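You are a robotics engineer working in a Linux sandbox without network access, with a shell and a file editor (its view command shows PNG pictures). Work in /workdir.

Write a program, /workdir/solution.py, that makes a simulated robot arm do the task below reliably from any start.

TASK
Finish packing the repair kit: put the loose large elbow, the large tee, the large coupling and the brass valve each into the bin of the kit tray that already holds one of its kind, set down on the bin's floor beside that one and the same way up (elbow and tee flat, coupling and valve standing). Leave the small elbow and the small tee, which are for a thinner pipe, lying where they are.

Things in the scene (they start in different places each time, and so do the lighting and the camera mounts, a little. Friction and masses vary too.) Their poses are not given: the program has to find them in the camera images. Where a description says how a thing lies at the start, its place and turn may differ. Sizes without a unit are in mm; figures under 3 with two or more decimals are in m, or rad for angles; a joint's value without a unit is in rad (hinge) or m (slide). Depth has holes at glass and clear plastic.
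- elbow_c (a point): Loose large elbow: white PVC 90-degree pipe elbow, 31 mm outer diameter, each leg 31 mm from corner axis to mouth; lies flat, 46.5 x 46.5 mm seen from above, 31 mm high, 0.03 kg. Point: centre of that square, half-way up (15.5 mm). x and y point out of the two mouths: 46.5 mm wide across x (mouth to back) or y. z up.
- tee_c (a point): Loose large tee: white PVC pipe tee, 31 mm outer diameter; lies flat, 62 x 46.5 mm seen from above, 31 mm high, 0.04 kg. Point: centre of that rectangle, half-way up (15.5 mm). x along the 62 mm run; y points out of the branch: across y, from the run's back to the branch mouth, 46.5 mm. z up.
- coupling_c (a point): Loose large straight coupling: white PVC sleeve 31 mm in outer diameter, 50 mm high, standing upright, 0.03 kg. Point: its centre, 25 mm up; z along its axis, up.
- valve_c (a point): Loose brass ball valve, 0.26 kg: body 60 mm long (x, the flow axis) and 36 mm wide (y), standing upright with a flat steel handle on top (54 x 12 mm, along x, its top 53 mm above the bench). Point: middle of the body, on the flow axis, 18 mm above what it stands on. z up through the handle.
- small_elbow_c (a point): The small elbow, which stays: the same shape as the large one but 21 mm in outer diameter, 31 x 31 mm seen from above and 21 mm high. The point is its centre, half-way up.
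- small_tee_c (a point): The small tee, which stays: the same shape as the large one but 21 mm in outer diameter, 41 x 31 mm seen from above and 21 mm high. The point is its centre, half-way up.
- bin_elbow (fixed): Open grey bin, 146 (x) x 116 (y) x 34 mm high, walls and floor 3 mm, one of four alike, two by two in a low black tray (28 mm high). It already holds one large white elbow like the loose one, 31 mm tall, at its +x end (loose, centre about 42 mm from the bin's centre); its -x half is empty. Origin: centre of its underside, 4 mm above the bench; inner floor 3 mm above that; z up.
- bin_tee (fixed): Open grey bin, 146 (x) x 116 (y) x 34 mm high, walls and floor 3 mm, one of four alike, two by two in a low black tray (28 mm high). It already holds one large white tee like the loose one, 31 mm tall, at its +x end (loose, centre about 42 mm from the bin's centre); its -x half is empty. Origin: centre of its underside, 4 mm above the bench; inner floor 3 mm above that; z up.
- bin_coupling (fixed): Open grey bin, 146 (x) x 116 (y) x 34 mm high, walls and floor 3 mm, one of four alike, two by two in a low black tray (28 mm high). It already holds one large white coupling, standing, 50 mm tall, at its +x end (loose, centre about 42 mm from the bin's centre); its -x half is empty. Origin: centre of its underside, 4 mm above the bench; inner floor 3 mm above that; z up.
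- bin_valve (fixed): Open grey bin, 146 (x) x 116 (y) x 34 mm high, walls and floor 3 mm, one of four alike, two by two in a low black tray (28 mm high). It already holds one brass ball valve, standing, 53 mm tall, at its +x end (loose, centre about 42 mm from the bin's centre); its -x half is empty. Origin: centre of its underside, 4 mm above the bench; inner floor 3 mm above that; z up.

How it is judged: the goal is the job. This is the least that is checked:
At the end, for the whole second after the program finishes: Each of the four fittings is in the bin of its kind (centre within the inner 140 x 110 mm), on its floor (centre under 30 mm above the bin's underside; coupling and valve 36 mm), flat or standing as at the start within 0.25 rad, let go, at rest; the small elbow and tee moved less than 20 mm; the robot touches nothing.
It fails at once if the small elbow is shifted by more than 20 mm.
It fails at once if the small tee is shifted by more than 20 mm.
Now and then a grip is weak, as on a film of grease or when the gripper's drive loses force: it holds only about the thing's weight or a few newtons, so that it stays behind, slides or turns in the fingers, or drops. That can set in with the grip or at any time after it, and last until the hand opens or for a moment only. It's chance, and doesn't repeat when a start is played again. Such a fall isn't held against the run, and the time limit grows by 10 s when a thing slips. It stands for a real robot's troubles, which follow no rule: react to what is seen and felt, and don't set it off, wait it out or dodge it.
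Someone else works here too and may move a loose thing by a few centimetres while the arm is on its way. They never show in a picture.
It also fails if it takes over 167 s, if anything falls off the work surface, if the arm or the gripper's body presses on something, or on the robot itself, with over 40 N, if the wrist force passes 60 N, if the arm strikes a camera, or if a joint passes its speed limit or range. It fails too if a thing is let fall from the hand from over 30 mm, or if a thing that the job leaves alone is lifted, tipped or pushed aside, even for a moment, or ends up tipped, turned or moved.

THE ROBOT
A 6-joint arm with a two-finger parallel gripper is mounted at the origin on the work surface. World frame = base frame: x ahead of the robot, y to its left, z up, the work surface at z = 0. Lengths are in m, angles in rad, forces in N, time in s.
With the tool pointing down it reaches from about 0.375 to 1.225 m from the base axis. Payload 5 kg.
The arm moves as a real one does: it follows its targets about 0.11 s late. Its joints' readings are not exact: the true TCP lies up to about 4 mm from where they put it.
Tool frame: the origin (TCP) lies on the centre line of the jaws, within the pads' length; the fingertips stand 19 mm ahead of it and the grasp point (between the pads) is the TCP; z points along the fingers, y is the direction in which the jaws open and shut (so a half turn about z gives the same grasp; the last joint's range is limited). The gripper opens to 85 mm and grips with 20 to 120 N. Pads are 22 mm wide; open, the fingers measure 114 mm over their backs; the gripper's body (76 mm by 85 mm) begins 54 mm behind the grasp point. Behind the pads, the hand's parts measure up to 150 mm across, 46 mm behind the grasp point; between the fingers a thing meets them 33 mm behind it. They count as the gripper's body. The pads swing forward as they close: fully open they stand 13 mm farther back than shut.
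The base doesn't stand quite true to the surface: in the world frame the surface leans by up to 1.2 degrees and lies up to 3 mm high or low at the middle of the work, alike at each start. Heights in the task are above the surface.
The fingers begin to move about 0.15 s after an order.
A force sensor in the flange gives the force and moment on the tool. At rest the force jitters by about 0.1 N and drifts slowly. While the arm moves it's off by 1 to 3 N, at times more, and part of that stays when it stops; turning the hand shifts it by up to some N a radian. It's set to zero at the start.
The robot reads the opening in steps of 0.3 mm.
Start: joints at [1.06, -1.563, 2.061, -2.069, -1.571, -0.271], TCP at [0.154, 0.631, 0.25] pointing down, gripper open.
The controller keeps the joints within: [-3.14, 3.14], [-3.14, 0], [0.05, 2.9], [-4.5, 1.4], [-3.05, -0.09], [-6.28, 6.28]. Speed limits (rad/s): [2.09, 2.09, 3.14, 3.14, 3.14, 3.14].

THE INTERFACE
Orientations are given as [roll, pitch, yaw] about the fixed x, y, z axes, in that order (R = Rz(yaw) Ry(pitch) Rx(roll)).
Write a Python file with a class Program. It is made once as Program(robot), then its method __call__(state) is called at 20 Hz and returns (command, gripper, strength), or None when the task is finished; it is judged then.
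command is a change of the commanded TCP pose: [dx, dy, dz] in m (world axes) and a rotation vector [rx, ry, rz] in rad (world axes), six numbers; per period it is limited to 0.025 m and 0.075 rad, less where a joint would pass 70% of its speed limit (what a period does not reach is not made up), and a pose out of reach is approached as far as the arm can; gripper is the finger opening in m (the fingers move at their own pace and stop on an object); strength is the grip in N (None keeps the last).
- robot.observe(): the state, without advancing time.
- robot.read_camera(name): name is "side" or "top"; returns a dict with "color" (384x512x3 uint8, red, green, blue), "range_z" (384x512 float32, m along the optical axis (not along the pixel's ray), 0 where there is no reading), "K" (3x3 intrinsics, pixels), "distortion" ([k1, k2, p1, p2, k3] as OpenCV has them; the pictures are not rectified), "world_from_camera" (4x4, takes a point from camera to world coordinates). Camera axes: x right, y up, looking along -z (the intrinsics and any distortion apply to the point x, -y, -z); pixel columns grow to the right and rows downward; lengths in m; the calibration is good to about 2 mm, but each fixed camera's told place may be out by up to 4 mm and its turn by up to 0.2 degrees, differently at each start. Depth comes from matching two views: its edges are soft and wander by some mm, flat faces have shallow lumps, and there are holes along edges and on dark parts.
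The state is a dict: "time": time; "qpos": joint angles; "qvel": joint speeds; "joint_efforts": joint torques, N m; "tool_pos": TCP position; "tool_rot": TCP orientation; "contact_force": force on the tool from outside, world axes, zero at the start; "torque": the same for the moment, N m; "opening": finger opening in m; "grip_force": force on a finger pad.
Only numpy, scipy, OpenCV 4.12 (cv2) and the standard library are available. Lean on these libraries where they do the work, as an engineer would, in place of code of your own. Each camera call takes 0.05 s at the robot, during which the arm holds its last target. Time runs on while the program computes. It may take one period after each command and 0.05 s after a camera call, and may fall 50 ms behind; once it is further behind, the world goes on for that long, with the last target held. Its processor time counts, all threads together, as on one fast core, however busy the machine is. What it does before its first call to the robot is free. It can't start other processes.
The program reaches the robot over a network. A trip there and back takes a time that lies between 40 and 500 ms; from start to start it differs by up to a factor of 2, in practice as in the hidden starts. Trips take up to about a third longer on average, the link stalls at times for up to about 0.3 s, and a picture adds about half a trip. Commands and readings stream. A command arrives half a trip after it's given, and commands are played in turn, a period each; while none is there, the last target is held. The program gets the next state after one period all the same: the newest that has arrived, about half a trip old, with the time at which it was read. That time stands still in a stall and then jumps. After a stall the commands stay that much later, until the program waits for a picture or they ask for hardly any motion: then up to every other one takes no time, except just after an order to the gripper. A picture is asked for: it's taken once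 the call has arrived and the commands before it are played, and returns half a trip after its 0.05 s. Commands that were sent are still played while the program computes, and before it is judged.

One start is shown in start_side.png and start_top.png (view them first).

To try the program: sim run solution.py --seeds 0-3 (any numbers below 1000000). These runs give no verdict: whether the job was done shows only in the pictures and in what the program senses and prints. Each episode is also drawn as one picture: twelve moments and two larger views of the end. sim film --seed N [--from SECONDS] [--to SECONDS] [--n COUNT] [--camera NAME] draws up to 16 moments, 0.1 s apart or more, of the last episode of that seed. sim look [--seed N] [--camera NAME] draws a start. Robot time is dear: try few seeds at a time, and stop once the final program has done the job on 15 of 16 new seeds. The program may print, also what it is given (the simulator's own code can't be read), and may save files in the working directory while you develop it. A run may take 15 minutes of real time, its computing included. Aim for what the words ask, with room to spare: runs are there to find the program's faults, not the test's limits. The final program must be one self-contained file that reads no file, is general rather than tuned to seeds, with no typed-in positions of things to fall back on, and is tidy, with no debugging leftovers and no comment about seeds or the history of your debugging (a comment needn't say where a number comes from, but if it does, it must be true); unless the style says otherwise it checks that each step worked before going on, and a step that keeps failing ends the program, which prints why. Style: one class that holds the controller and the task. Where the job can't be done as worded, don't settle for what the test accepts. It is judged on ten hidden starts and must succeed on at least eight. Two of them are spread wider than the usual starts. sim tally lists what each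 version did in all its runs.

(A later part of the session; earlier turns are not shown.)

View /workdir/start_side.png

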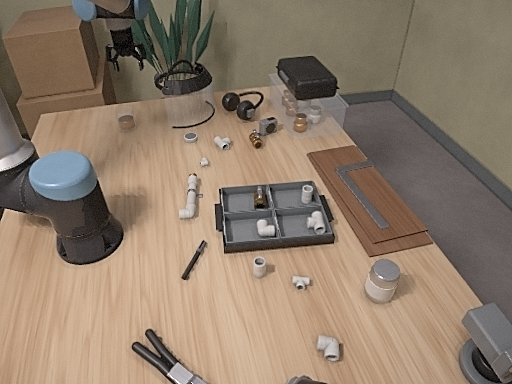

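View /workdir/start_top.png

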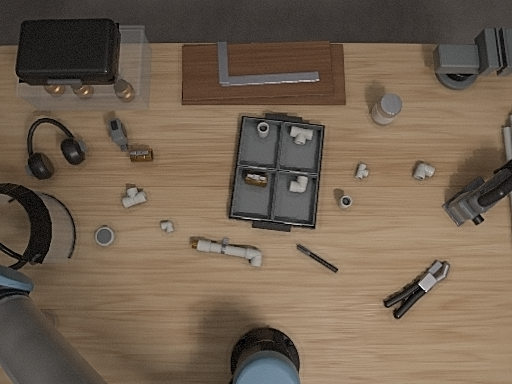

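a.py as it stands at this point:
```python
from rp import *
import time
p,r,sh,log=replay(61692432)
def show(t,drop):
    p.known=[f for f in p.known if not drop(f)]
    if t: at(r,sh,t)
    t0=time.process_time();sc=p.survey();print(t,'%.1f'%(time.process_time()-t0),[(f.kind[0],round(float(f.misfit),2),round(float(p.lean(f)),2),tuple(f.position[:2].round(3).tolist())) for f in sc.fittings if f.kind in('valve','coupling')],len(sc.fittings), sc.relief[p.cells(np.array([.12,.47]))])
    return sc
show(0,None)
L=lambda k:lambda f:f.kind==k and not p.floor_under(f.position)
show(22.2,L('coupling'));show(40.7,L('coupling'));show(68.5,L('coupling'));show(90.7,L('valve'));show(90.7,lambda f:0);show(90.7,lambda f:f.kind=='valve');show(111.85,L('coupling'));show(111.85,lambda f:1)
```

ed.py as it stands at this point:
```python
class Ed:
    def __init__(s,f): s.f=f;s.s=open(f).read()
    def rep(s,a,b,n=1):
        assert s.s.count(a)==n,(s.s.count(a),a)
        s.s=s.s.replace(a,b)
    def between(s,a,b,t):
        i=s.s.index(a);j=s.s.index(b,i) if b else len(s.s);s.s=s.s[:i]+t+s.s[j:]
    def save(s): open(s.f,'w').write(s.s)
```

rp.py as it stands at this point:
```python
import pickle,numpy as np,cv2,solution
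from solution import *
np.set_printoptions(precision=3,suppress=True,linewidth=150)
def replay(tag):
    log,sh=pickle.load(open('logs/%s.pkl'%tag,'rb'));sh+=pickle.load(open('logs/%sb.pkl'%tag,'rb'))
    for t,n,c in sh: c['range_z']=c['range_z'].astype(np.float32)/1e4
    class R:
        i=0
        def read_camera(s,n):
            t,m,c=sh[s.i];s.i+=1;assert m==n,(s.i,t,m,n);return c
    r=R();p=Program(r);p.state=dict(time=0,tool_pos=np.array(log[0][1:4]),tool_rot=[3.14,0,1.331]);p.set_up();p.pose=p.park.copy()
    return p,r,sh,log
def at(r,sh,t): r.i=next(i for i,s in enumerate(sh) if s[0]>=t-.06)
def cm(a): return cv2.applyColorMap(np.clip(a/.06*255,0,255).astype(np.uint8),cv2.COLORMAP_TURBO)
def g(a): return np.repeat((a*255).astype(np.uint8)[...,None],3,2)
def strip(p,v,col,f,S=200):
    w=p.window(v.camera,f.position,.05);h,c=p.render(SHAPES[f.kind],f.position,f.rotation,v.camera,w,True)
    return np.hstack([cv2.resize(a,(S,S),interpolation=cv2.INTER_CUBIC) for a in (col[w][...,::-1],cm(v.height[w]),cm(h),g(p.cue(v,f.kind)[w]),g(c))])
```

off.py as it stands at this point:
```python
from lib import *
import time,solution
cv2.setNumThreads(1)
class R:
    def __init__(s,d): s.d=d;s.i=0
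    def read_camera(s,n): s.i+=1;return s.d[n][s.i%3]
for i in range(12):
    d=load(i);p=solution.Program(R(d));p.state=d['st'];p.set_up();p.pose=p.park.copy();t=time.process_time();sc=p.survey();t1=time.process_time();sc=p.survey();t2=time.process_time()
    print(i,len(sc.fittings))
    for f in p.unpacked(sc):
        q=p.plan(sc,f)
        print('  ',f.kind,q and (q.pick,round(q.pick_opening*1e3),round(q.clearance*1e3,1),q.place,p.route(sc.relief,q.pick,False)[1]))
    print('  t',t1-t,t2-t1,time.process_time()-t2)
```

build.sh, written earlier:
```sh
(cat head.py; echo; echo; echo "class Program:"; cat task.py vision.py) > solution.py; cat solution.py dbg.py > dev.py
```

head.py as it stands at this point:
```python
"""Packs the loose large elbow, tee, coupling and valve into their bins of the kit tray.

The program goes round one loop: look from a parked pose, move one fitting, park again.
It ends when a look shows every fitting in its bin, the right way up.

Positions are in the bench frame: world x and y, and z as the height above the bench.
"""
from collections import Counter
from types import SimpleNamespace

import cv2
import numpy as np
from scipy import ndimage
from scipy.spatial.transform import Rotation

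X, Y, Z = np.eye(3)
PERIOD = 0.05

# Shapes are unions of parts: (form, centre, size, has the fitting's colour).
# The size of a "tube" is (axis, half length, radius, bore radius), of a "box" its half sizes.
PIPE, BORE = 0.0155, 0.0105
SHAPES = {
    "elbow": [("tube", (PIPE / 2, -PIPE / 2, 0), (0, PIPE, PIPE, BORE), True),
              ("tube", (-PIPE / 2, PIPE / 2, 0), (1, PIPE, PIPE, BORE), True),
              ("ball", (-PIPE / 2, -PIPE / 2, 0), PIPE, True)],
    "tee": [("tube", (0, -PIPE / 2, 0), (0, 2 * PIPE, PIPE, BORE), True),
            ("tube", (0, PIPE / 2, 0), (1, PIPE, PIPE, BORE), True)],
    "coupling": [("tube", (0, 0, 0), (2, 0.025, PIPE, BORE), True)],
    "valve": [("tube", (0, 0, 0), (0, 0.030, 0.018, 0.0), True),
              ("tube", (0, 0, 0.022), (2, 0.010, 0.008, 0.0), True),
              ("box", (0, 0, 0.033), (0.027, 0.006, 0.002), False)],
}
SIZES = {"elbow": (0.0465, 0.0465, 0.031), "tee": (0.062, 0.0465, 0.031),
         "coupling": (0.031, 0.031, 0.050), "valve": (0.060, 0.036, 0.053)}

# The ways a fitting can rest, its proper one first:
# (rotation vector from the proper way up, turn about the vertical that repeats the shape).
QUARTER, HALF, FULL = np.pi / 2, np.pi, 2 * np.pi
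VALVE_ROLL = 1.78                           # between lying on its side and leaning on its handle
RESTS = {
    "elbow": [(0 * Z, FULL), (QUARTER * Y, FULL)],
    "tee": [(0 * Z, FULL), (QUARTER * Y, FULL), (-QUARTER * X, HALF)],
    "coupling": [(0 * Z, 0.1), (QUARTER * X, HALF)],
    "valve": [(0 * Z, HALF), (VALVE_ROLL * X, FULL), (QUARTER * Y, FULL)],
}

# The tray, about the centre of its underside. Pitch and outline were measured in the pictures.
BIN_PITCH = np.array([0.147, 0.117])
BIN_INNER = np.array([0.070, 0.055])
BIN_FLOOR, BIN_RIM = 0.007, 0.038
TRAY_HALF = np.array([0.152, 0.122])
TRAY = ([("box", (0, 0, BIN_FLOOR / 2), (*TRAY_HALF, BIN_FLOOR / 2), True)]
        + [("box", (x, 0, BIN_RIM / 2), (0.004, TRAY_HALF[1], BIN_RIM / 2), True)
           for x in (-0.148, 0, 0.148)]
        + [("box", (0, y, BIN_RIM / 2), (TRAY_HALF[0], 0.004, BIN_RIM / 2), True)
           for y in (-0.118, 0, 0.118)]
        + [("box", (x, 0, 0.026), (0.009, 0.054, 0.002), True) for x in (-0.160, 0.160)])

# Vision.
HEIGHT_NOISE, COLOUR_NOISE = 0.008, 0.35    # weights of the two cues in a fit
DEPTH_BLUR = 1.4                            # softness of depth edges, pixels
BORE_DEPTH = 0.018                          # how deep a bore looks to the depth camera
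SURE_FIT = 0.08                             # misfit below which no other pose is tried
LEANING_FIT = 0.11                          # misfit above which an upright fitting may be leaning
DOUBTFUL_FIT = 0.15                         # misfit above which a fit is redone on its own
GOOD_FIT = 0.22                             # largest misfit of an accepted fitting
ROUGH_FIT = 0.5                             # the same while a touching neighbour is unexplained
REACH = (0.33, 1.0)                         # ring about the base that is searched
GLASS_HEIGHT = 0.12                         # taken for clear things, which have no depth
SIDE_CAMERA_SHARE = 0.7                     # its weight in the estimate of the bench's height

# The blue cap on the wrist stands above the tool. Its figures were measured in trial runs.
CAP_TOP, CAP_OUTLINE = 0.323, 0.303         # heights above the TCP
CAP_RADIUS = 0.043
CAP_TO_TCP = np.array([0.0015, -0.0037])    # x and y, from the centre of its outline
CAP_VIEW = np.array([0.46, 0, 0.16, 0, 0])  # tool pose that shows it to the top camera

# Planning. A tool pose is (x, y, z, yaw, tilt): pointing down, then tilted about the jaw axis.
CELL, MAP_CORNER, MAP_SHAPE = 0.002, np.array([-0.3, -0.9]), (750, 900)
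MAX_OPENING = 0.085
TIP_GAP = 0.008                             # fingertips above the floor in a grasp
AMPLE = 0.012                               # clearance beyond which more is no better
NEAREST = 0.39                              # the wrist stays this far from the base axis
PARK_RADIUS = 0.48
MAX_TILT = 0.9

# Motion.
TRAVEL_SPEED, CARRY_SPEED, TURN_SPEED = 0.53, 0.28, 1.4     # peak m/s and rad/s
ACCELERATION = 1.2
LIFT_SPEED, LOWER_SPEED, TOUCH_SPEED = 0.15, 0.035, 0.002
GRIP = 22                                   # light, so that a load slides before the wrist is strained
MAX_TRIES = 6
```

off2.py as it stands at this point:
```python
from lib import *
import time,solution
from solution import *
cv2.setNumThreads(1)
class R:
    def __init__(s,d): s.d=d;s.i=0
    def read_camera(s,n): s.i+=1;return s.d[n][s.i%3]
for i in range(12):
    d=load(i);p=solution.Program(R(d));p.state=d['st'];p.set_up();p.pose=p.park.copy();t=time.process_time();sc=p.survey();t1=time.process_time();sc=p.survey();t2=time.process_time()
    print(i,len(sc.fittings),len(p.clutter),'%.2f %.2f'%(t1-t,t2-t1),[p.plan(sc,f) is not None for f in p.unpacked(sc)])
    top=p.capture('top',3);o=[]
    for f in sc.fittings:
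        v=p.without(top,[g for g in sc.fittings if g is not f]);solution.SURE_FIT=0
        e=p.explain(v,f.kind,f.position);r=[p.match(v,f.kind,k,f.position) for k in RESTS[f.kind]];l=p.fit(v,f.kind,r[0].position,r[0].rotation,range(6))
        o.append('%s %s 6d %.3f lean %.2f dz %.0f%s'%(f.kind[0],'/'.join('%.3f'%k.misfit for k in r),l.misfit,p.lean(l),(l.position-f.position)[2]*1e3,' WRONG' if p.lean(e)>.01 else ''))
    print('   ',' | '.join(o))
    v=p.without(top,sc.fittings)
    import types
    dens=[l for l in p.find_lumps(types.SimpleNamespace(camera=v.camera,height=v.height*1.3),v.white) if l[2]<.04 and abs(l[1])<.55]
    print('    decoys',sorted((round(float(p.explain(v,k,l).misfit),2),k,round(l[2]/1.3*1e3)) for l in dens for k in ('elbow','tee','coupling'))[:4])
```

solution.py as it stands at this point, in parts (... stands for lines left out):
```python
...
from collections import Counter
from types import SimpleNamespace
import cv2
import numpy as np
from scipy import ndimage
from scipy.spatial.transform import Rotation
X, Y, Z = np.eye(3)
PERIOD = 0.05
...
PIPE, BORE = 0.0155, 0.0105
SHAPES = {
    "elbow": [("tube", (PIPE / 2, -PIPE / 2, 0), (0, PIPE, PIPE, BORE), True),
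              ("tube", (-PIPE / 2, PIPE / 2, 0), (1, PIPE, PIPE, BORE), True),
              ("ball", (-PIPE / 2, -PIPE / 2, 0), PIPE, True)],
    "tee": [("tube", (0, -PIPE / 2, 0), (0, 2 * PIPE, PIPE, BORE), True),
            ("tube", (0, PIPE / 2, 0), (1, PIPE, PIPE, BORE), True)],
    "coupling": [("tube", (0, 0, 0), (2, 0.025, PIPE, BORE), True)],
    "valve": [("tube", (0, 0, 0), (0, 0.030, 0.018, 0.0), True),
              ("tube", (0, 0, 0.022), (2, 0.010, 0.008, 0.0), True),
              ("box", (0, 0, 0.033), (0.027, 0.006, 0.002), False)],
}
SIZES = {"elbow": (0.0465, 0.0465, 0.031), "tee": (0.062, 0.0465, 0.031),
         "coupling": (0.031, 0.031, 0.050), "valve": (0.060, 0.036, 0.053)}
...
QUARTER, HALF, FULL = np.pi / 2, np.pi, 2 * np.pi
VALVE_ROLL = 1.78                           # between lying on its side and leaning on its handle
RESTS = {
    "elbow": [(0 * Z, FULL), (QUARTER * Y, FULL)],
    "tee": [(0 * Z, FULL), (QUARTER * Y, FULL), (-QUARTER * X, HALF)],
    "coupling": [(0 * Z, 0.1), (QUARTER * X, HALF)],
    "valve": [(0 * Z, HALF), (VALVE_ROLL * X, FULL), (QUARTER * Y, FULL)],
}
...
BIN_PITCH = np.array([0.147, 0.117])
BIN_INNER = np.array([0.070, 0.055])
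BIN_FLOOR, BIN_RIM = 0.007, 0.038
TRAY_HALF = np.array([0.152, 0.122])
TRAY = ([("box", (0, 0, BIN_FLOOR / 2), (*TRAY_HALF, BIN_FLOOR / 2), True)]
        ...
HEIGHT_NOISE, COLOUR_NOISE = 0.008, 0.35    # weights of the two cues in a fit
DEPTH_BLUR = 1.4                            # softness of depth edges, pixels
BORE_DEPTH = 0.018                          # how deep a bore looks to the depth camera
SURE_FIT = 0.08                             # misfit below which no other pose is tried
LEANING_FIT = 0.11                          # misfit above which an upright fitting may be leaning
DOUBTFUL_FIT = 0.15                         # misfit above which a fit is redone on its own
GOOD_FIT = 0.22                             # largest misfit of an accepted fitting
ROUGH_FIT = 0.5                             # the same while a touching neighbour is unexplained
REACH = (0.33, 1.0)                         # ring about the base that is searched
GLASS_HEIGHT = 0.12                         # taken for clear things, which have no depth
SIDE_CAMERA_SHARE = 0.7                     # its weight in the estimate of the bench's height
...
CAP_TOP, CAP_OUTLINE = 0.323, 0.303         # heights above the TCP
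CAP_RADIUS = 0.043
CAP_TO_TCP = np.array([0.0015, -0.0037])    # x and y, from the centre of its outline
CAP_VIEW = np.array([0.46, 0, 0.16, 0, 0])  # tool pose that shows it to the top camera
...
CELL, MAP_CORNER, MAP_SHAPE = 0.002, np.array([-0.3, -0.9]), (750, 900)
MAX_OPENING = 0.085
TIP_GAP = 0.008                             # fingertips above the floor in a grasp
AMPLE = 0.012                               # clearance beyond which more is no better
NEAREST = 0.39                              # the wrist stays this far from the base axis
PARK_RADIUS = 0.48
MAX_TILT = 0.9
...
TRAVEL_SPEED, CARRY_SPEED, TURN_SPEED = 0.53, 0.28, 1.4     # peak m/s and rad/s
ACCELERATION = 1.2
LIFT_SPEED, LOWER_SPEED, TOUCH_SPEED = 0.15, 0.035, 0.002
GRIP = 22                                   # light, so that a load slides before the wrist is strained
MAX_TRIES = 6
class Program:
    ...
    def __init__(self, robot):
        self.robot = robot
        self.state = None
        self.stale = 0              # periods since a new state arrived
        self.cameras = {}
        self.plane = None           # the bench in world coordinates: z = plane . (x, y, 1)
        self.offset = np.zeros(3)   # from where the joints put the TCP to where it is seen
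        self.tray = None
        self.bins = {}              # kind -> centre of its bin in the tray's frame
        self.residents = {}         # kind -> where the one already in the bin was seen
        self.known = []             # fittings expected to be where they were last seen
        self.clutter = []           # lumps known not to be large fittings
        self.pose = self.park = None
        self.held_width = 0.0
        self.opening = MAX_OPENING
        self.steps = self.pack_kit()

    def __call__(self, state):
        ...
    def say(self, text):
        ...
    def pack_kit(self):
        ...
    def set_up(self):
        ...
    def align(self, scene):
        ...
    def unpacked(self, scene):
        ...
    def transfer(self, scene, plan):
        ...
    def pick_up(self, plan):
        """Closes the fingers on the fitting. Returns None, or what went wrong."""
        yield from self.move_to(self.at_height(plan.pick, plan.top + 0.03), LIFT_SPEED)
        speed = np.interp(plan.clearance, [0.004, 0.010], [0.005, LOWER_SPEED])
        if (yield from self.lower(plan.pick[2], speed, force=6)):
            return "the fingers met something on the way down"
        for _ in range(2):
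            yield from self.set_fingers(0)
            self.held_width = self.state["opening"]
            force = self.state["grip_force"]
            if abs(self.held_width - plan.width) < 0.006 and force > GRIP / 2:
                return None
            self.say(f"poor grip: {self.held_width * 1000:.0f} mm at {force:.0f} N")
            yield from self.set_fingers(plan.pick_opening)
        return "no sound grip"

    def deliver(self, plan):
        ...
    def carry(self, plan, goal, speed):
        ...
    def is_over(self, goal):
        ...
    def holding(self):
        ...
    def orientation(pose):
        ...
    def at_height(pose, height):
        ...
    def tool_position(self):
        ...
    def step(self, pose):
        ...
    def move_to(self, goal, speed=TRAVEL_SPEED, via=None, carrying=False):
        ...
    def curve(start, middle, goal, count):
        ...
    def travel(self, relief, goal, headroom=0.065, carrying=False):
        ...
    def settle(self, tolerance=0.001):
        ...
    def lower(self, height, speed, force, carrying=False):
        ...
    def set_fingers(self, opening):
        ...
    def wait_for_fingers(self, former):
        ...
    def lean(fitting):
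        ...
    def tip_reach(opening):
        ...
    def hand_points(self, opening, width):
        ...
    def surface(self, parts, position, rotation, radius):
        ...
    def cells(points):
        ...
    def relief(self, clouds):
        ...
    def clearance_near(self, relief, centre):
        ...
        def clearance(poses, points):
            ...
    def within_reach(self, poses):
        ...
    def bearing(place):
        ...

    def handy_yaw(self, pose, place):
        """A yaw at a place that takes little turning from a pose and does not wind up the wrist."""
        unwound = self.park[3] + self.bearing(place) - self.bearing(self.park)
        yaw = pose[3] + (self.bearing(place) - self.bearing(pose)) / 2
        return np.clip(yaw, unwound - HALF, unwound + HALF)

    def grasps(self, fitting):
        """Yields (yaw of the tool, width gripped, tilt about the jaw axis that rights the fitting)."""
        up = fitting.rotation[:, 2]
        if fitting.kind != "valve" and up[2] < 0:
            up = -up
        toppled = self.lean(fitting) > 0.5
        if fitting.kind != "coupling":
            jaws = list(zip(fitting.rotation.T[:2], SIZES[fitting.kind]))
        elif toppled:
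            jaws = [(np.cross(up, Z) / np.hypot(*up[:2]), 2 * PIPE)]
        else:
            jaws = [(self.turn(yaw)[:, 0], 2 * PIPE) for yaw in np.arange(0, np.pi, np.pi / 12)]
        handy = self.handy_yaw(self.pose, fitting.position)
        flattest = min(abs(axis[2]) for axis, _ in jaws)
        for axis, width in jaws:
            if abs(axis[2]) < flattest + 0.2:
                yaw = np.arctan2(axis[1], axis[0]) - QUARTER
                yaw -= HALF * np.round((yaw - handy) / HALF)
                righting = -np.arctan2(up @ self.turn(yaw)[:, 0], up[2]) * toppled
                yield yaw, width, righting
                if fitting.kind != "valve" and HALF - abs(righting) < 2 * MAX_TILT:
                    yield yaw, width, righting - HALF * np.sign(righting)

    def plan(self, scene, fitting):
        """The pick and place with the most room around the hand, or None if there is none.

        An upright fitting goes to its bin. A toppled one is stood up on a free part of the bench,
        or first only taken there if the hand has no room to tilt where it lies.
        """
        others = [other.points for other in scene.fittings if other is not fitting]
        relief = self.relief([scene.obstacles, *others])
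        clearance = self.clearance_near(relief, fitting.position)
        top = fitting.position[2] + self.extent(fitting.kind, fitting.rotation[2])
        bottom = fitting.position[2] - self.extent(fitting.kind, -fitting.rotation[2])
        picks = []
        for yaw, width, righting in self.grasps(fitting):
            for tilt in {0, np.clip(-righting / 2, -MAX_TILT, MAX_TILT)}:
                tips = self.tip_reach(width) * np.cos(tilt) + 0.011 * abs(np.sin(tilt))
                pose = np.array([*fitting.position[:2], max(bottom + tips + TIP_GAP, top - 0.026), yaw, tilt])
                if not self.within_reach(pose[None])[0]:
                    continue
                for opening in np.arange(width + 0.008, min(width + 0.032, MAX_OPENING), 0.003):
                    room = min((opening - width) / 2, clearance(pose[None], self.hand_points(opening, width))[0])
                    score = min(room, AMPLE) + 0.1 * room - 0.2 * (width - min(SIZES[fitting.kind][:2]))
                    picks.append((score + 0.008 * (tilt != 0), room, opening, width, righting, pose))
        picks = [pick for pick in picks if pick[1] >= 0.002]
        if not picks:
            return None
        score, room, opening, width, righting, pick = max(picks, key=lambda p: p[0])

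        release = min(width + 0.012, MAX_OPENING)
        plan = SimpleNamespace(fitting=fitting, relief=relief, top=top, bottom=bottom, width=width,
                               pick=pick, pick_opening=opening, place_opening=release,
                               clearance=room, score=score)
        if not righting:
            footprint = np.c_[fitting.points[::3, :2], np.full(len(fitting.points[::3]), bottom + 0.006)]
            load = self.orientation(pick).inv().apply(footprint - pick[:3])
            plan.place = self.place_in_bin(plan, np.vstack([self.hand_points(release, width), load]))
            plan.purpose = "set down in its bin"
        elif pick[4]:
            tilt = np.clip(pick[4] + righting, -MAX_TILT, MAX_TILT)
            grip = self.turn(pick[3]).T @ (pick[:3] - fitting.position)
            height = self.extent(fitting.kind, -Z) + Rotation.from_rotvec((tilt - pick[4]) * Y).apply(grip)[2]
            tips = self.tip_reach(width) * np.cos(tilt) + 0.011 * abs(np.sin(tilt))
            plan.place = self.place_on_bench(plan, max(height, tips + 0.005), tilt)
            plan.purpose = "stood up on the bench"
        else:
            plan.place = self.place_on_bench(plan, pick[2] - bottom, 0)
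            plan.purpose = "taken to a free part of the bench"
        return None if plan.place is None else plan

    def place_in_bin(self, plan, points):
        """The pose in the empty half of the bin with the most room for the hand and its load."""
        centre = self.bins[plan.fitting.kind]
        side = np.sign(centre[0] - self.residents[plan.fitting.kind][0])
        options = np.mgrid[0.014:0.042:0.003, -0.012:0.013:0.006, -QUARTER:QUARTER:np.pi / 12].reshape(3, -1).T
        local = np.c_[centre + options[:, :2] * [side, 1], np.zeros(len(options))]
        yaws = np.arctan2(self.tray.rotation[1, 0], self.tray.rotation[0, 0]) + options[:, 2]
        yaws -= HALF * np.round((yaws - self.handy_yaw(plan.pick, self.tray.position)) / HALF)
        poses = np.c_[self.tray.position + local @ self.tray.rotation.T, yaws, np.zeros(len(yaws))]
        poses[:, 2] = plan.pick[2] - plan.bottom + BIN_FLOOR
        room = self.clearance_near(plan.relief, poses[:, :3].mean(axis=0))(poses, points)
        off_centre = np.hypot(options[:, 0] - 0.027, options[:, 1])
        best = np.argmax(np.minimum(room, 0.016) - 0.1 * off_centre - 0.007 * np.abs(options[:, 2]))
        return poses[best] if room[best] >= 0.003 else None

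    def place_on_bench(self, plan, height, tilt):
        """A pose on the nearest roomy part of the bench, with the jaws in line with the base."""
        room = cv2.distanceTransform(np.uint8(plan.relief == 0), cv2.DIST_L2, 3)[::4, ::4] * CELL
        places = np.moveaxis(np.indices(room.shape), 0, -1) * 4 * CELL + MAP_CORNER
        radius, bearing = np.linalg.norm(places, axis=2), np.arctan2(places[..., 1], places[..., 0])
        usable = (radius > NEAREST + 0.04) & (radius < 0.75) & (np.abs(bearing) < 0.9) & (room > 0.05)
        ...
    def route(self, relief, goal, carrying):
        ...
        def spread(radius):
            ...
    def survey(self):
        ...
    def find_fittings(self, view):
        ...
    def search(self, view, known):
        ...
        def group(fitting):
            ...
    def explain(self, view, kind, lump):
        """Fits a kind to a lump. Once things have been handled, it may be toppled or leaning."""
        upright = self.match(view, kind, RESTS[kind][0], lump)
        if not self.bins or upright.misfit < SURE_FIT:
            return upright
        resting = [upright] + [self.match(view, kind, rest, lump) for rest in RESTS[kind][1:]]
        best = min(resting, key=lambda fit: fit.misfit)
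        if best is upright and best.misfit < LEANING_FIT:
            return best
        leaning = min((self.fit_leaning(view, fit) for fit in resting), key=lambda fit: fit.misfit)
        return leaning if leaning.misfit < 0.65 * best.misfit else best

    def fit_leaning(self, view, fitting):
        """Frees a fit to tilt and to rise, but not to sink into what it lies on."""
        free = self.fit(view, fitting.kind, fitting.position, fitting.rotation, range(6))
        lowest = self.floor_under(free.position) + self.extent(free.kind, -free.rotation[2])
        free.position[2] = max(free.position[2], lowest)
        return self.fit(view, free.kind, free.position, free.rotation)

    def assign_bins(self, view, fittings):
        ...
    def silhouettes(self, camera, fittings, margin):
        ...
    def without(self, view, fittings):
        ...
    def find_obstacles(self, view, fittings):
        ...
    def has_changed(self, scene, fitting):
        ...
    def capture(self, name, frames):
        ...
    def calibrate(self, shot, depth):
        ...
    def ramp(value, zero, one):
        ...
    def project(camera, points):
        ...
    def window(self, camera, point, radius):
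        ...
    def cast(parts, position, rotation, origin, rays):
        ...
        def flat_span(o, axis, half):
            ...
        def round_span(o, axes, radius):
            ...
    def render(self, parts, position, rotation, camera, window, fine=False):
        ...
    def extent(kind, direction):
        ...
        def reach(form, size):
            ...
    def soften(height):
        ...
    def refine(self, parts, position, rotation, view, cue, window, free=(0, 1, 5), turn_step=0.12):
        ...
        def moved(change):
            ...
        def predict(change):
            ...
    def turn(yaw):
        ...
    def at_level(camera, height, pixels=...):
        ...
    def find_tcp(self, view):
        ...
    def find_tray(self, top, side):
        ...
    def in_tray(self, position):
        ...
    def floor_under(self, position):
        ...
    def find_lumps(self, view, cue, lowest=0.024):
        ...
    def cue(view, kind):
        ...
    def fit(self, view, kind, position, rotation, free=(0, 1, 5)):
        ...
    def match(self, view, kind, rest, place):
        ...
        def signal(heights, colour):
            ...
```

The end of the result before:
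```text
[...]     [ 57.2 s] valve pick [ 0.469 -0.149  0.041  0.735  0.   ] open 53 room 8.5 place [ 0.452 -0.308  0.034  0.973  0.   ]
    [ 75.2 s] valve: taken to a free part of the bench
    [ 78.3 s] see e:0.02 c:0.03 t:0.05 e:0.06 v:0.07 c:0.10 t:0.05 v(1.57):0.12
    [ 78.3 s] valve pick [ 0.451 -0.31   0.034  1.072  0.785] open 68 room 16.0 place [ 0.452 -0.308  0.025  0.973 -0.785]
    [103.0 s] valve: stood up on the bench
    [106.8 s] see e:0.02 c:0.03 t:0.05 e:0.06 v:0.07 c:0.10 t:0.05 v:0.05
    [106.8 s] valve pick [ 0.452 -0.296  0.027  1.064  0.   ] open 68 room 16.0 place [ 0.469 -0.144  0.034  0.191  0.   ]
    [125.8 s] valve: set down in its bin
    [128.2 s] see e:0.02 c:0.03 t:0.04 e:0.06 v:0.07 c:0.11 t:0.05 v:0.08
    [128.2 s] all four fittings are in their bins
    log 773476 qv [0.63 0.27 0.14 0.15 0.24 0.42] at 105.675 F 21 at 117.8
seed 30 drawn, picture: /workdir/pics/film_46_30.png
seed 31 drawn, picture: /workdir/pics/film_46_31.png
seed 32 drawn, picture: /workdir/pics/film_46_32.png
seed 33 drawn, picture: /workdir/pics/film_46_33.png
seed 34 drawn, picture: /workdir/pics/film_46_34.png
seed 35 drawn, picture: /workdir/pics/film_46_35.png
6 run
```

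```bash
cd /workdir; cat > a.py <<'E'
import pickle,cv2,numpy as np
o=[]
for tag in (59903925,60089945,6972016):
    log,sh=pickle.load(open('logs/%s.pkl'%tag,'rb'));sh+=pickle.load(open('logs/%sb.pkl'%tag,'rb'))
    i=max(i for i,s in enumerate(sh) if s[1]=='top' and s[0]<85)
    j=max(j for j,s in enumerate(sh[:i]) if s[1]=='side')
    o.append(np.hstack([cv2.resize(sh[i][2]['color'][100:240,150:350,::-1],None,fx=4,fy=4,interpolation=cv2.INTER_CUBIC),cv2.resize(sh[j][2]['color'][130:270,170:370,::-1],None,fx=4,fy=4,interpolation=cv2.INTER_CUBIC)]))
cv2.imwrite('m.png',np.vstack(o))
E
python3 a.py
```

View /workdir/m.png

View /workdir/pics/film_46_34.png

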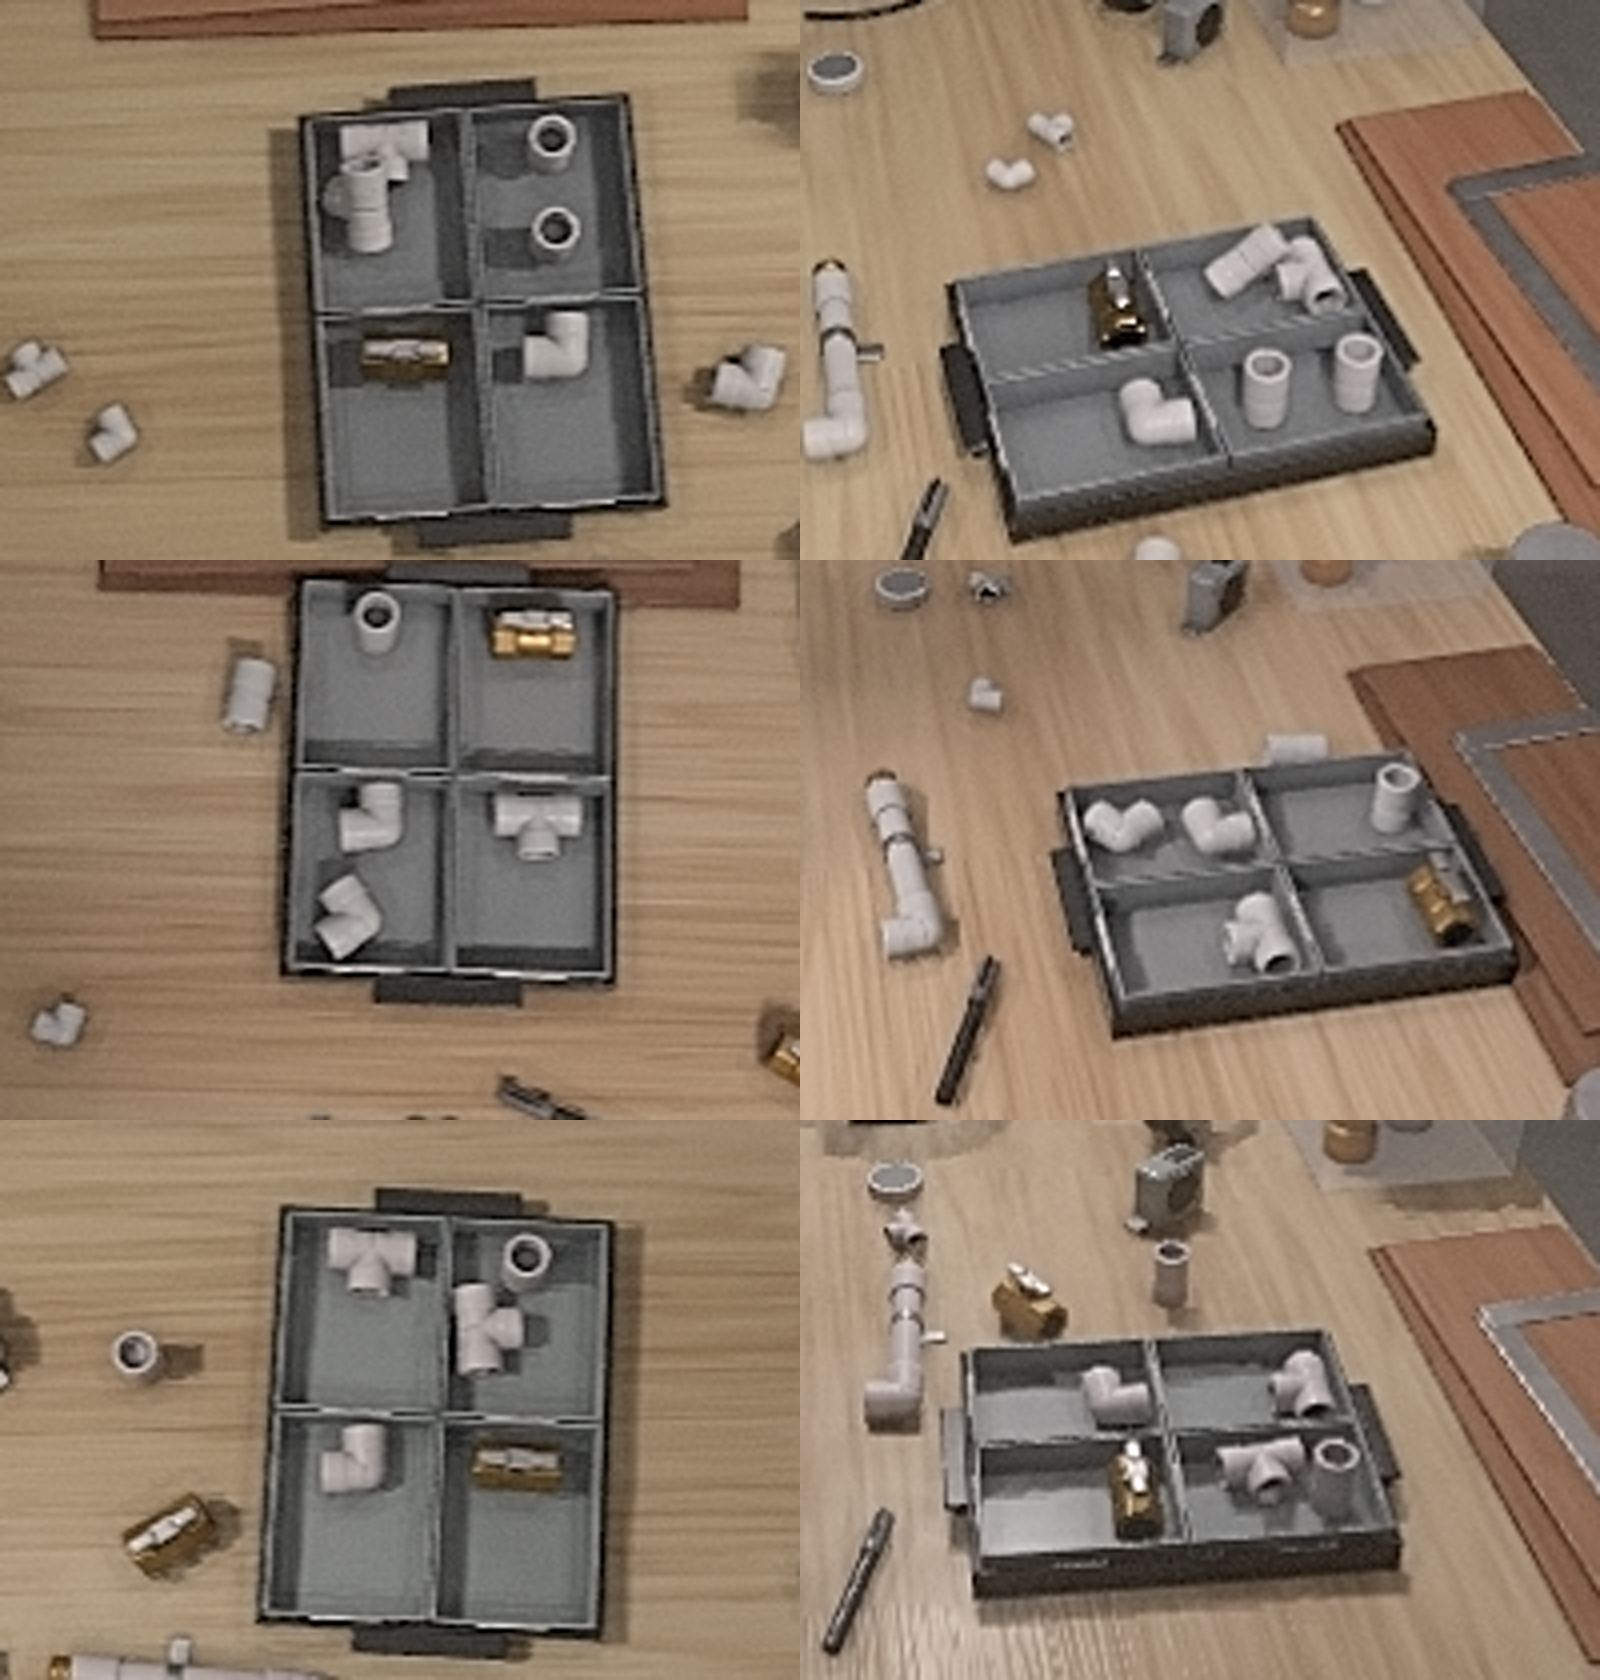

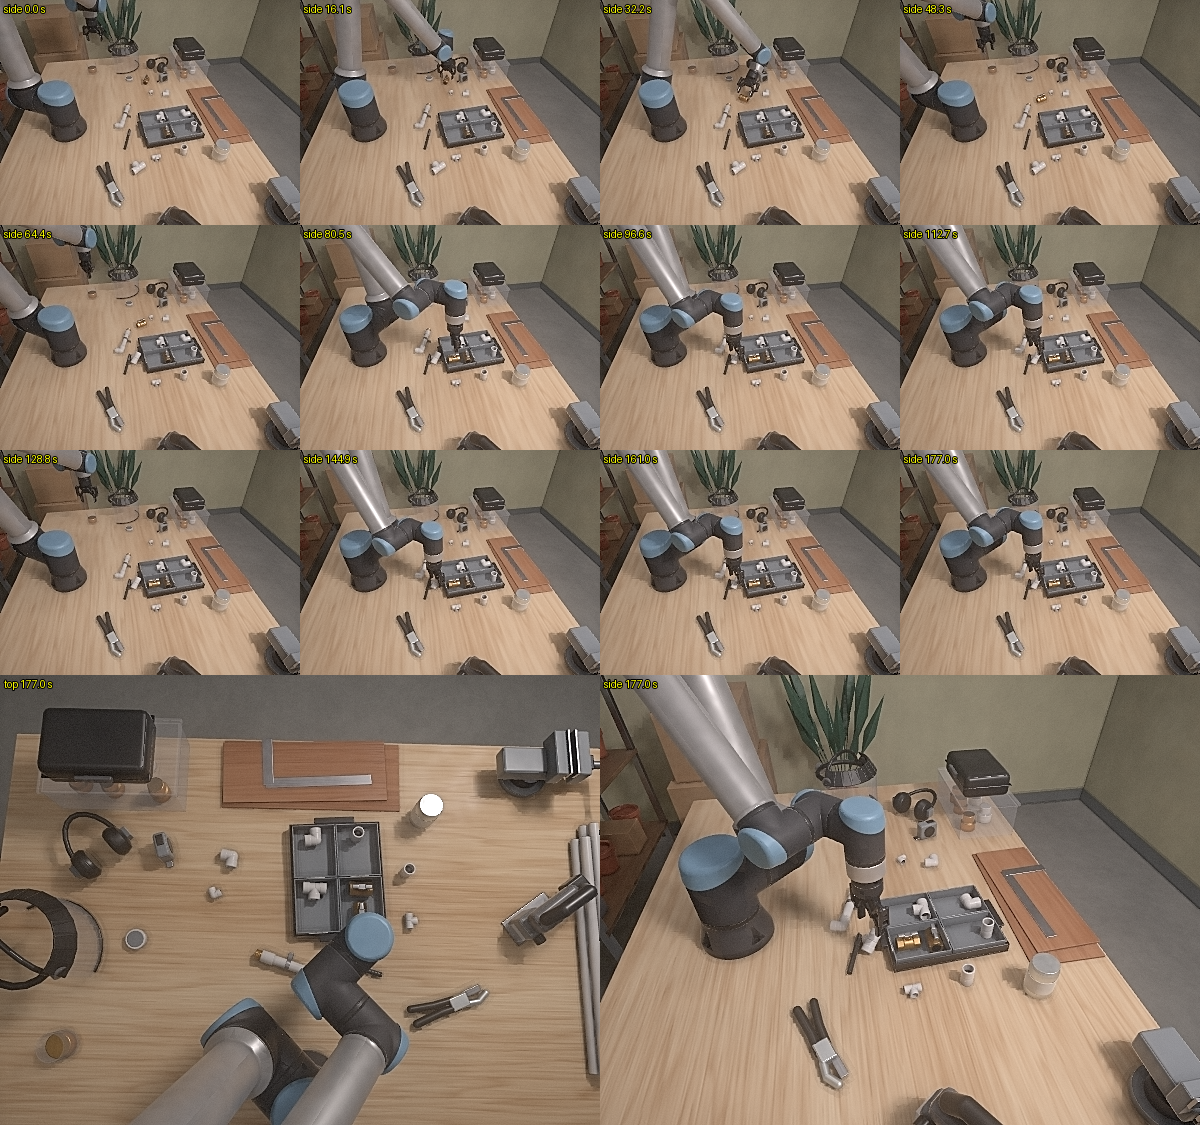

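```bash
cd /workdir; python3 - <<'E'
from ed import Ed
e=Ed('task.py')
e.rep("        self.clutter = []  ","        self.blocked = []           # picks in which the fingers met something\n        self.clutter = []  ")
e.rep("""            return "the fingers met something on the way down"
""","""            if self.pose[2] > plan.pick[2] + 0.004:
                self.blocked.append(plan.pick)
                return "the fingers met something on the way down"
            yield from self.move_to(self.at_height(self.pose, self.pose[2] + 0.002))
""")
e.rep("[0.005, LOWER_SPEED]","[0.006, LOWER_SPEED]")
e.rep("abs(self.held_width - plan.width) < 0.006 and","abs(self.held_width - plan.width) < tolerance and")
e.rep("        for _ in range(2):\n            yield from self.set_fingers(0)","        tolerance = 0.006 if self.lean(plan.fitting) < 0.2 else 0.015\n        for _ in range(2):\n            yield from self.set_fingers(0)")
e.between("    def grasps(","    def place_in_bin",'''    def grasps(self, fitting):
        """Yields (yaw of the tool, width gripped, tilt about the jaw axis that rights the fitting)."""
        up = fitting.rotation[:, 2]
        toppled, reversible = self.lean(fitting) > TOPPLED, fitting.kind != "valve"
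        if fitting.kind != "coupling":
            jaws = list(zip(fitting.rotation.T[:2 + reversible], SIZES[fitting.kind]))
        elif toppled:
            jaws = [(np.cross(up, Z), 2 * PIPE), (up, SIZES["coupling"][2])]
        else:
            jaws = [(self.turn(yaw)[:, 0], 2 * PIPE) for yaw in np.arange(0, HALF, HALF / 12)]
        handy = self.handy_yaw(self.pose, fitting.position)
        for axis, width in jaws:
            if abs(axis[2]) < 0.62:
                yaw = self.bearing(axis) - QUARTER
                yaw -= HALF * np.round((yaw - handy) / HALF)
                yield yaw, width, 0
                if toppled and abs(axis @ up) < 0.1 and abs(axis[2]) < 0.25:
                    for end in (up, -up)[:1 + reversible]:
                        righting = -np.arctan2(end @ self.turn(yaw)[:, 0], end[2])
                        if abs(righting) < 2 * MAX_TILT + 0.3:
                            yield yaw, width, righting

    def tips_below(self, width, tilt):
        """How far the lowest corner of the pads lies below the TCP."""
        return self.tip_reach(width) * np.cos(tilt) + 0.011 * abs(np.sin(tilt))

    def choose_pick(self, fitting, relief):
        """The grasp with the most room on both sides of the fingers, or None if none has any."""
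        def extent(direction):
            return self.extent(fitting.kind, direction @ fitting.rotation)

        clearance = self.clearance_near(relief, fitting.position)
        top, bottom = fitting.position[2] + extent(Z), fitting.position[2] - extent(-Z)
        slides, rises = np.mgrid[-0.006:0.007:0.003, 0:0.017:0.004].reshape(2, -1)
        best = None
        for yaw, width, righting in self.grasps(fitting):
            along, across = self.turn(yaw).T[:2]
            span, tilt = extent(across) + extent(-across), np.clip(-righting / 2, -MAX_TILT, MAX_TILT)
            tips = self.tips_below(width, tilt)
            centre = fitting.position + across * (extent(across) - span / 2)
            centre[2] = max(bottom + tips + TIP_GAP, top - 0.026)
            poses = np.c_[centre + np.outer(slides, along) + np.outer(rises, Z), np.tile([yaw, tilt], (len(rises), 1))]
            usable = self.within_reach(poses) & ((rises == 0) | (poses[:, 2] - tips < fitting.position[2] - 0.003))
            merit = (0.008 * (righting != 0) - 0.7 * (np.abs(slides) + rises) - 0.5 * abs(span - width)
                     - 0.2 * (width - min(SIZES[fitting.kind][:2])))
            for old in self.blocked:
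                alike = abs(np.sin(old[3] - yaw)) < 0.3 and abs(abs(old[4]) - abs(tilt)) < 0.3
                merit -= 0.01 * alike * (np.linalg.norm(poses[:, :3] - old[:3], axis=1) < 0.006)
            for opening in np.arange(span + 0.008, min(span + 0.032, MAX_OPENING), 0.003):
                room = np.minimum((opening - span) / 2, clearance(poses, self.hand_points(opening, width)))
                scores = np.where(usable & (room > 0), np.minimum(room, AMPLE) + 0.1 * room + merit, -1)
                i = np.argmax(scores)
                if scores[i] > (best.score if best else -1):
                    best = SimpleNamespace(fitting=fitting, relief=relief, top=top, bottom=bottom, pick=poses[i],
                                           width=width, pick_opening=opening, righting=righting,
                                           clearance=room[i], score=scores[i])
        return best

    def plan(self, scene, fitting):
        """A pick and a place for a fitting, or None if there is no room.

        An upright fitting goes to its bin. A toppled one is stood up on a free part of the bench,
        or first only taken there if the hand cannot tilt where it lies.
        """
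        others = [other.points for other in scene.fittings if other is not fitting]
        plan = self.choose_pick(fitting, self.relief([scene.obstacles, *others]))
        if plan is None:
            return None
        pick = plan.pick
        plan.place_opening = min(plan.width + 0.012, MAX_OPENING)
        if self.lean(fitting) <= TOPPLED:
            footprint = fitting.points[::3] * [1, 1, 0] + (plan.bottom + 0.006) * Z
            load = self.orientation(pick).inv().apply(footprint - pick[:3])
            plan.place = self.place_in_bin(plan, np.vstack([self.hand_points(plan.place_opening, plan.width), load]))
            plan.purpose = "set down in its bin"
        elif plan.righting:
            tilt = np.clip(pick[4] + plan.righting, -MAX_TILT, MAX_TILT)
            grip = self.turn(pick[3]).T @ (pick[:3] - fitting.position)
            height = self.extent(fitting.kind, -Z) + Rotation.from_rotvec((tilt - pick[4]) * Y).apply(grip)[2]
            plan.place = self.place_on_bench(plan, max(height, self.tips_below(plan.width, tilt) + 0.005), tilt)
            plan.purpose = "stood up on the bench"
        else:
            plan.place = self.place_on_bench(plan, pick[2] - plan.bottom, 0)
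            plan.purpose = "taken to a free part of the bench"
        return None if plan.place is None else plan

''')
e.between("        upright = self.match(view, kind, RESTS","    def fit_leaning",'''        best = self.match(view, kind, RESTS[kind][0], lump)
        if not self.bins or best.misfit < SURE_FIT:
            return best
        resting = [best] + [self.match(view, kind, rest, lump) for rest in RESTS[kind][1:]]
        best = min(resting, key=lambda fit: fit.misfit)
        if best.misfit < (LEANING_FIT if best is resting[0] else SURE_FIT):
            return best
        askew = [self.match(view, kind, (QUARTER / 2 * axis, FULL), lump) for axis in (X, -X, Y, -Y)]
        leaning = min((self.fit_leaning(view, fit) for fit in resting + askew), key=lambda fit: fit.misfit)
        return leaning if leaning.misfit < (0.6 if best is resting[0] else 0.8) * best.misfit else best

''')
e.save()
e=Ed('head.py')
e.rep("MAX_TILT = 0.9","MAX_TILT = 0.9\nTOPPLED = 0.45                              # lean from which a fitting may not settle upright")
e.save()
E
sh build.sh; cat > a.py <<'E'
from rp import *
import time
for tag,ts,k in ((59903925,(58.4,80.8,97.2,110.3),'tee'),(60089945,(22.9,48.8),'coupling'),(6972016,(63.3,),'tee')):
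    p,r,sh,log=replay(tag);sc=p.survey();K=list(p.known)
    for t in ts:
        p.known=[f for f in K if p.floor_under(f.position)];at(r,sh,t)
        t0=time.process_time();sc=p.survey();t1=time.process_time()
        for f in p.unpacked(sc):
            if f.kind==k:
                q=p.plan(sc,f);print(tag,t,'%.1f %.1f'%(t1-t0,time.process_time()-t1),f.kind,'%.3f lean %.2f'%(f.misfit,p.lean(f)),f.position,f.rotation[2],q and (q.pick,q.width,round(q.pick_opening,3),round(q.clearance,4),q.purpose,q.place))
E
python3 a.py; OMP_NUM_THREADS=1 python3 off.py | cut -c1-100
```

```text
59903925 58.4 10.6 0.1 tee 0.072 lean 1.24 [0.602 0.043 0.034] [ 0.627 -0.706  0.329] None
59903925 80.8 15.5 0.1 tee 0.079 lean 1.44 [0.603 0.04  0.035] [ 0.743 -0.658 -0.127] (array([0.603, 0.041, 0.048, 0.014, 0.   ]), 0.031, np.float64(0.045), np.float64(0.0019), 'taken to a free part of the bench', array([ 0.588,  0.18 ,  0.041, -1.274,  0.   ]))
59903925 97.2 11.2 0.1 tee 0.069 lean 1.08 [0.596 0.041 0.034] [0.07 0.88 0.47] None
59903925 97.2 11.2 0.1 tee 0.053 lean 0.73 [0.641 0.027 0.03 ] [0.07  0.664 0.745] (array([0.641, 0.028, 0.035, 0.075, 0.365]), 0.062, np.float64(0.072), np.float64(0.0038), 'stood up on the bench', array([ 0.644,  0.188,  0.021, -1.287, -0.365]))
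59903925 110.3 15.8 0.1 tee 0.063 lean 1.11 [0.595 0.041 0.036] [0.098 0.889 0.448] None
59903925 110.3 15.8 0.1 tee 0.046 lean 0.67 [0.641 0.026 0.028] [0.024 0.622 0.782] (array([0.641, 0.026, 0.035, 0.053, 0.336]), 0.062, np.float64(0.071), np.float64(0.004), 'stood up on the bench', array([ 0.644,  0.188,  0.021, -1.287, -0.336]))
60089945 22.9 8.5 0.1 coupling 0.067 lean 1.57 [0.658 0.128 0.016] [0. 1. 0.] (array([0.658, 0.128, 0.024, 1.451, 0.   ]), 0.05, np.float64(0.076), np.float64(0.013), 'taken to a free part of the bench', array([0.66 , 0.188, 0.024, 1.848, 0.   ]))
60089945 48.8 7.3 0.1 coupling 0.078 lean 1.57 [0.657 0.128 0.016] [0. 1. 0.] (array([0.657, 0.128, 0.024, 1.459, 0.   ]), 0.05, np.float64(0.079), np.float64(0.0134), 'taken to a free part of the bench', array([0.66 , 0.188, 0.024, 1.848, 0.   ]))
6972016 63.3 10.2 0.1 tee 0.075 lean 0.00 [ 0.562 -0.045  0.022] [0. 0. 1.] (array([ 0.562, -0.039,  0.028,  1.621,  0.   ]), 0.062, np.float64(0.076), np.float64(0.0057), 'set down in its bin', array([0.547, 0.049, 0.028, 3.069, 0.   ]))
0 8
   elbow (array([0.4856, 0.2738, 0.0244, 2.4907, 0.    ]), 76, np.float64(14.5), array([0.4298, 0.05
   tee (array([0.3634, 0.3437, 0.0244, 0.7002, 0.    ]), 76, np.float64(14.5), array([0.5776, 0.0805
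   valve (array([ 0.6262, -0.3328,  0.027 , -0.6871,  0.    ]), 83, np.float64(11.0), array([ 0.5978
   coupling (array([ 0.2807, -0.3177,  0.0261,  0.2618,  0.    ]), 60, np.float64(14.5), array([ 0.4
  t 2.0995167930000003 0.16953800500000016 0.43770405099999987
1 8
   tee (array([ 0.407 , -0.217 ,  0.0244, -1.1356,  0.    ]), 76, np.float64(14.5), array([ 0.6167, 
   elbow (array([0.5253, 0.2463, 0.0244, 2.177 , 0.    ]), 76, np.float64(14.5), array([0.639 , 0.03
   valve (array([0.4679, 0.3391, 0.027 , 2.3275, 0.    ]), 65, np.float64(14.5), array([0.4947, 0.06
   coupling (array([ 0.3518, -0.2925,  0.0261,  1.5708,  0.    ]), 60, np.float64(14.5), array([ 0.4
  t 2.2495611449999995 0.1910996460000005 0.4006754859999999
2 8
   elbow (array([ 0.4503, -0.3704,  0.0244, -0.7977,  0.    ]), 79, np.float64(16.0), array([ 0.402 
   tee (array([ 0.4882, -0.2045,  0.0244,  1.553 ,  0.    ]), 79, np.float64(16.0), array([0.5639, 0
   valve (array([ 0.6328, -0.2248,  0.027 , -0.6476,  0.    ]), 68, np.float64(16.0), array([ 0.422 
   coupling (array([0.4911, 0.3108, 0.0261, 1.5708, 0.    ]), 60, np.float64(14.5), array([ 0.5439, 
  t 2.277242393 0.2075322909999997 0.4127469210000001
3 8
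   tee (array([0.3315, 0.3619, 0.0244, 0.0246, 0.    ]), 70, np.float64(10.4), array([ 0.5055,  0.07
   valve (array([0.5857, 0.3388, 0.027 , 1.6223, 0.    ]), 68, np.float64(16.0), array([ 0.6336, -0.
   elbow (array([ 0.5318, -0.4732,  0.0244, -0.6488,  0.    ]), 76, np.float64(14.5), array([ 0.4858
   coupling (array([ 0.3333, -0.3042,  0.0261,  1.5708,  0.    ]), 60, np.float64(14.5), array([0.65
  t 1.5605644600000002 0.1644672069999995 0.4429297690000009
4 8
   elbow (array([0.4685, 0.25  , 0.0244, 1.2785, 0.    ]), 76, np.float64(14.5), array([ 0.6268, -0.
   tee (array([ 0.4242, -0.3201,  0.0244,  1.4967,  0.    ]), 76, np.float64(14.5), array([ 0.4834, 
   valve (array([ 0.4685, -0.1673,  0.027 ,  0.3332,  0.    ]), 65, np.float64(14.5), array([ 0.6434
   coupling (array([0.4484, 0.4323, 0.0261, 1.5708, 0.    ]), 60, np.float64(14.5), array([ 0.494 , 
  t 2.368608228000001 0.19710921499999934 0.4438859700000002
5 8
   elbow (array([0.4463, 0.2344, 0.0244, 2.3157, 0.    ]), 76, np.float64(14.5), array([0.5593, 0.03
   valve (array([ 0.3204, -0.2863,  0.027 ,  1.2835,  0.    ]), 65, np.float64(14.5), array([ 0.423 
   tee (array([ 0.5392,  0.3742,  0.0215, -0.5384,  0.    ]), 82, np.float64(10.0), array([0.4155, 0
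   coupling (array([0.5299, 0.4623, 0.0261, 1.5708, 0.    ]), 60, np.float64(14.5), array([ 0.5669, 
  t 1.8153510819999994 0.16780034599999993 0.42633473600000116
6 8
   tee (array([ 0.4124, -0.2461,  0.0244,  1.2656,  0.    ]), 76, np.float64(14.5), array([0.4137, 0
   elbow (array([ 0.5094, -0.298 ,  0.0244, -0.0459,  0.    ]), 76, np.float64(14.5), array([0.5598,
   valve (array([0.4357, 0.1953, 0.027 , 2.0997, 0.    ]), 65, np.float64(14.5), array([ 0.4296, -0.
   coupling (array([0.4574, 0.326 , 0.0261, 1.5708, 0.    ]), 60, np.float64(14.5), array([ 0.5728, 
  t 2.208429389999999 0.15586489000000014 0.4299189850000005
7 8
   tee (array([ 0.5988, -0.2197,  0.0244,  1.1648,  0.    ]), 76, np.float64(14.5), array([ 0.5529, 
   elbow (array([0.4391, 0.2574, 0.0244, 2.1563, 0.    ]), 76, np.float64(14.5), array([ 0.394 , -0.
   valve (array([ 0.3765, -0.2806,  0.027 ,  0.7185,  0.    ]), 65, np.float64(14.5), array([ 0.4137
   coupling (array([0.5277, 0.3858, 0.0261, 1.5708, 0.    ]), 60, np.float64(14.5), array([ 0.5576, 
  t 2.0905668949999985 0.1708736540000011 0.4306610940000013
8 8
   tee (array([0.5893, 0.2832, 0.0244, 1.7268, 0.    ]), 76, np.float64(14.5), array([0.6314, 0.0753
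   valve (array([ 0.4881,  0.3644,  0.027 , -0.2688,  0.    ]), 65, np.float64(14.5), array([ 0.4732
   elbow (array([0.4769, 0.2191, 0.0244, 1.8055, 0.    ]), 79, np.float64(16.0), array([0.4851, 0.09
   coupling (array([ 0.4375, -0.1698,  0.0261,  1.5708,  0.    ]), 60, np.float64(14.5), array([ 0.6
  t 1.8892898119999977 0.1680786550000022 0.4182138799999997
9 8
   valve (array([ 0.3876,  0.2773,  0.027 , -0.1968,  0.    ]), 65, np.float64(14.5), array([0.4894,
   elbow (array([ 0.5475, -0.2551,  0.0244, -0.0135,  0.    ]), 79, np.float64(16.0), array([ 0.6456
   tee (array([0.6374, 0.1739, 0.0215, 1.5839, 0.    ]), 82, np.float64(10.0), array([ 0.5025, -0.08
   coupling (array([ 0.4943, -0.218 ,  0.0261,  1.8326,  0.    ]), 60, np.float64(14.5), array([0.63
  t 2.037819015 0.18283187900000186 0.3907481199999978
10 8
   elbow (array([0.4139, 0.3063, 0.0244, 0.193 , 0.    ]), 76, np.float64(14.5), array([ 0.5689,  0.
   coupling (array([ 0.2916, -0.3276,  0.0261, -0.    ,  0.    ]), 60, np.float64(14.5), array([ 0.4
   valve (array([ 0.5768, -0.3687,  0.027 , -0.6245,  0.    ]), 65, np.float64(14.5), array([ 0.5501
   tee (array([ 0.5264,  0.3791,  0.0244, -0.3568,  0.    ]), 76, np.float64(14.5), array([ 0.4027, 
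  t 1.7526156959999994 0.17369630299999983 0.4251390960000023
11 8
   elbow (array([ 0.4466, -0.2839,  0.0244,  1.4641,  0.    ]), 76, np.float64(14.5), array([0.6526,
   valve (array([0.4074, 0.3283, 0.027 , 1.0909, 0.    ]), 65, np.float64(14.5), array([ 0.4904, -0.
   tee (array([ 0.6386, -0.3068,  0.0215, -0.2487,  0.    ]), 82, np.float64(10.0), array([ 0.5071, 
   coupling (array([0.3189, 0.3572, 0.0261, 1.5708, 0.    ]), 60, np.float64(14.5), array([ 0.6359, 
  t 2.2660638480000017 0.17669176199999725 0.4562682440000003
```

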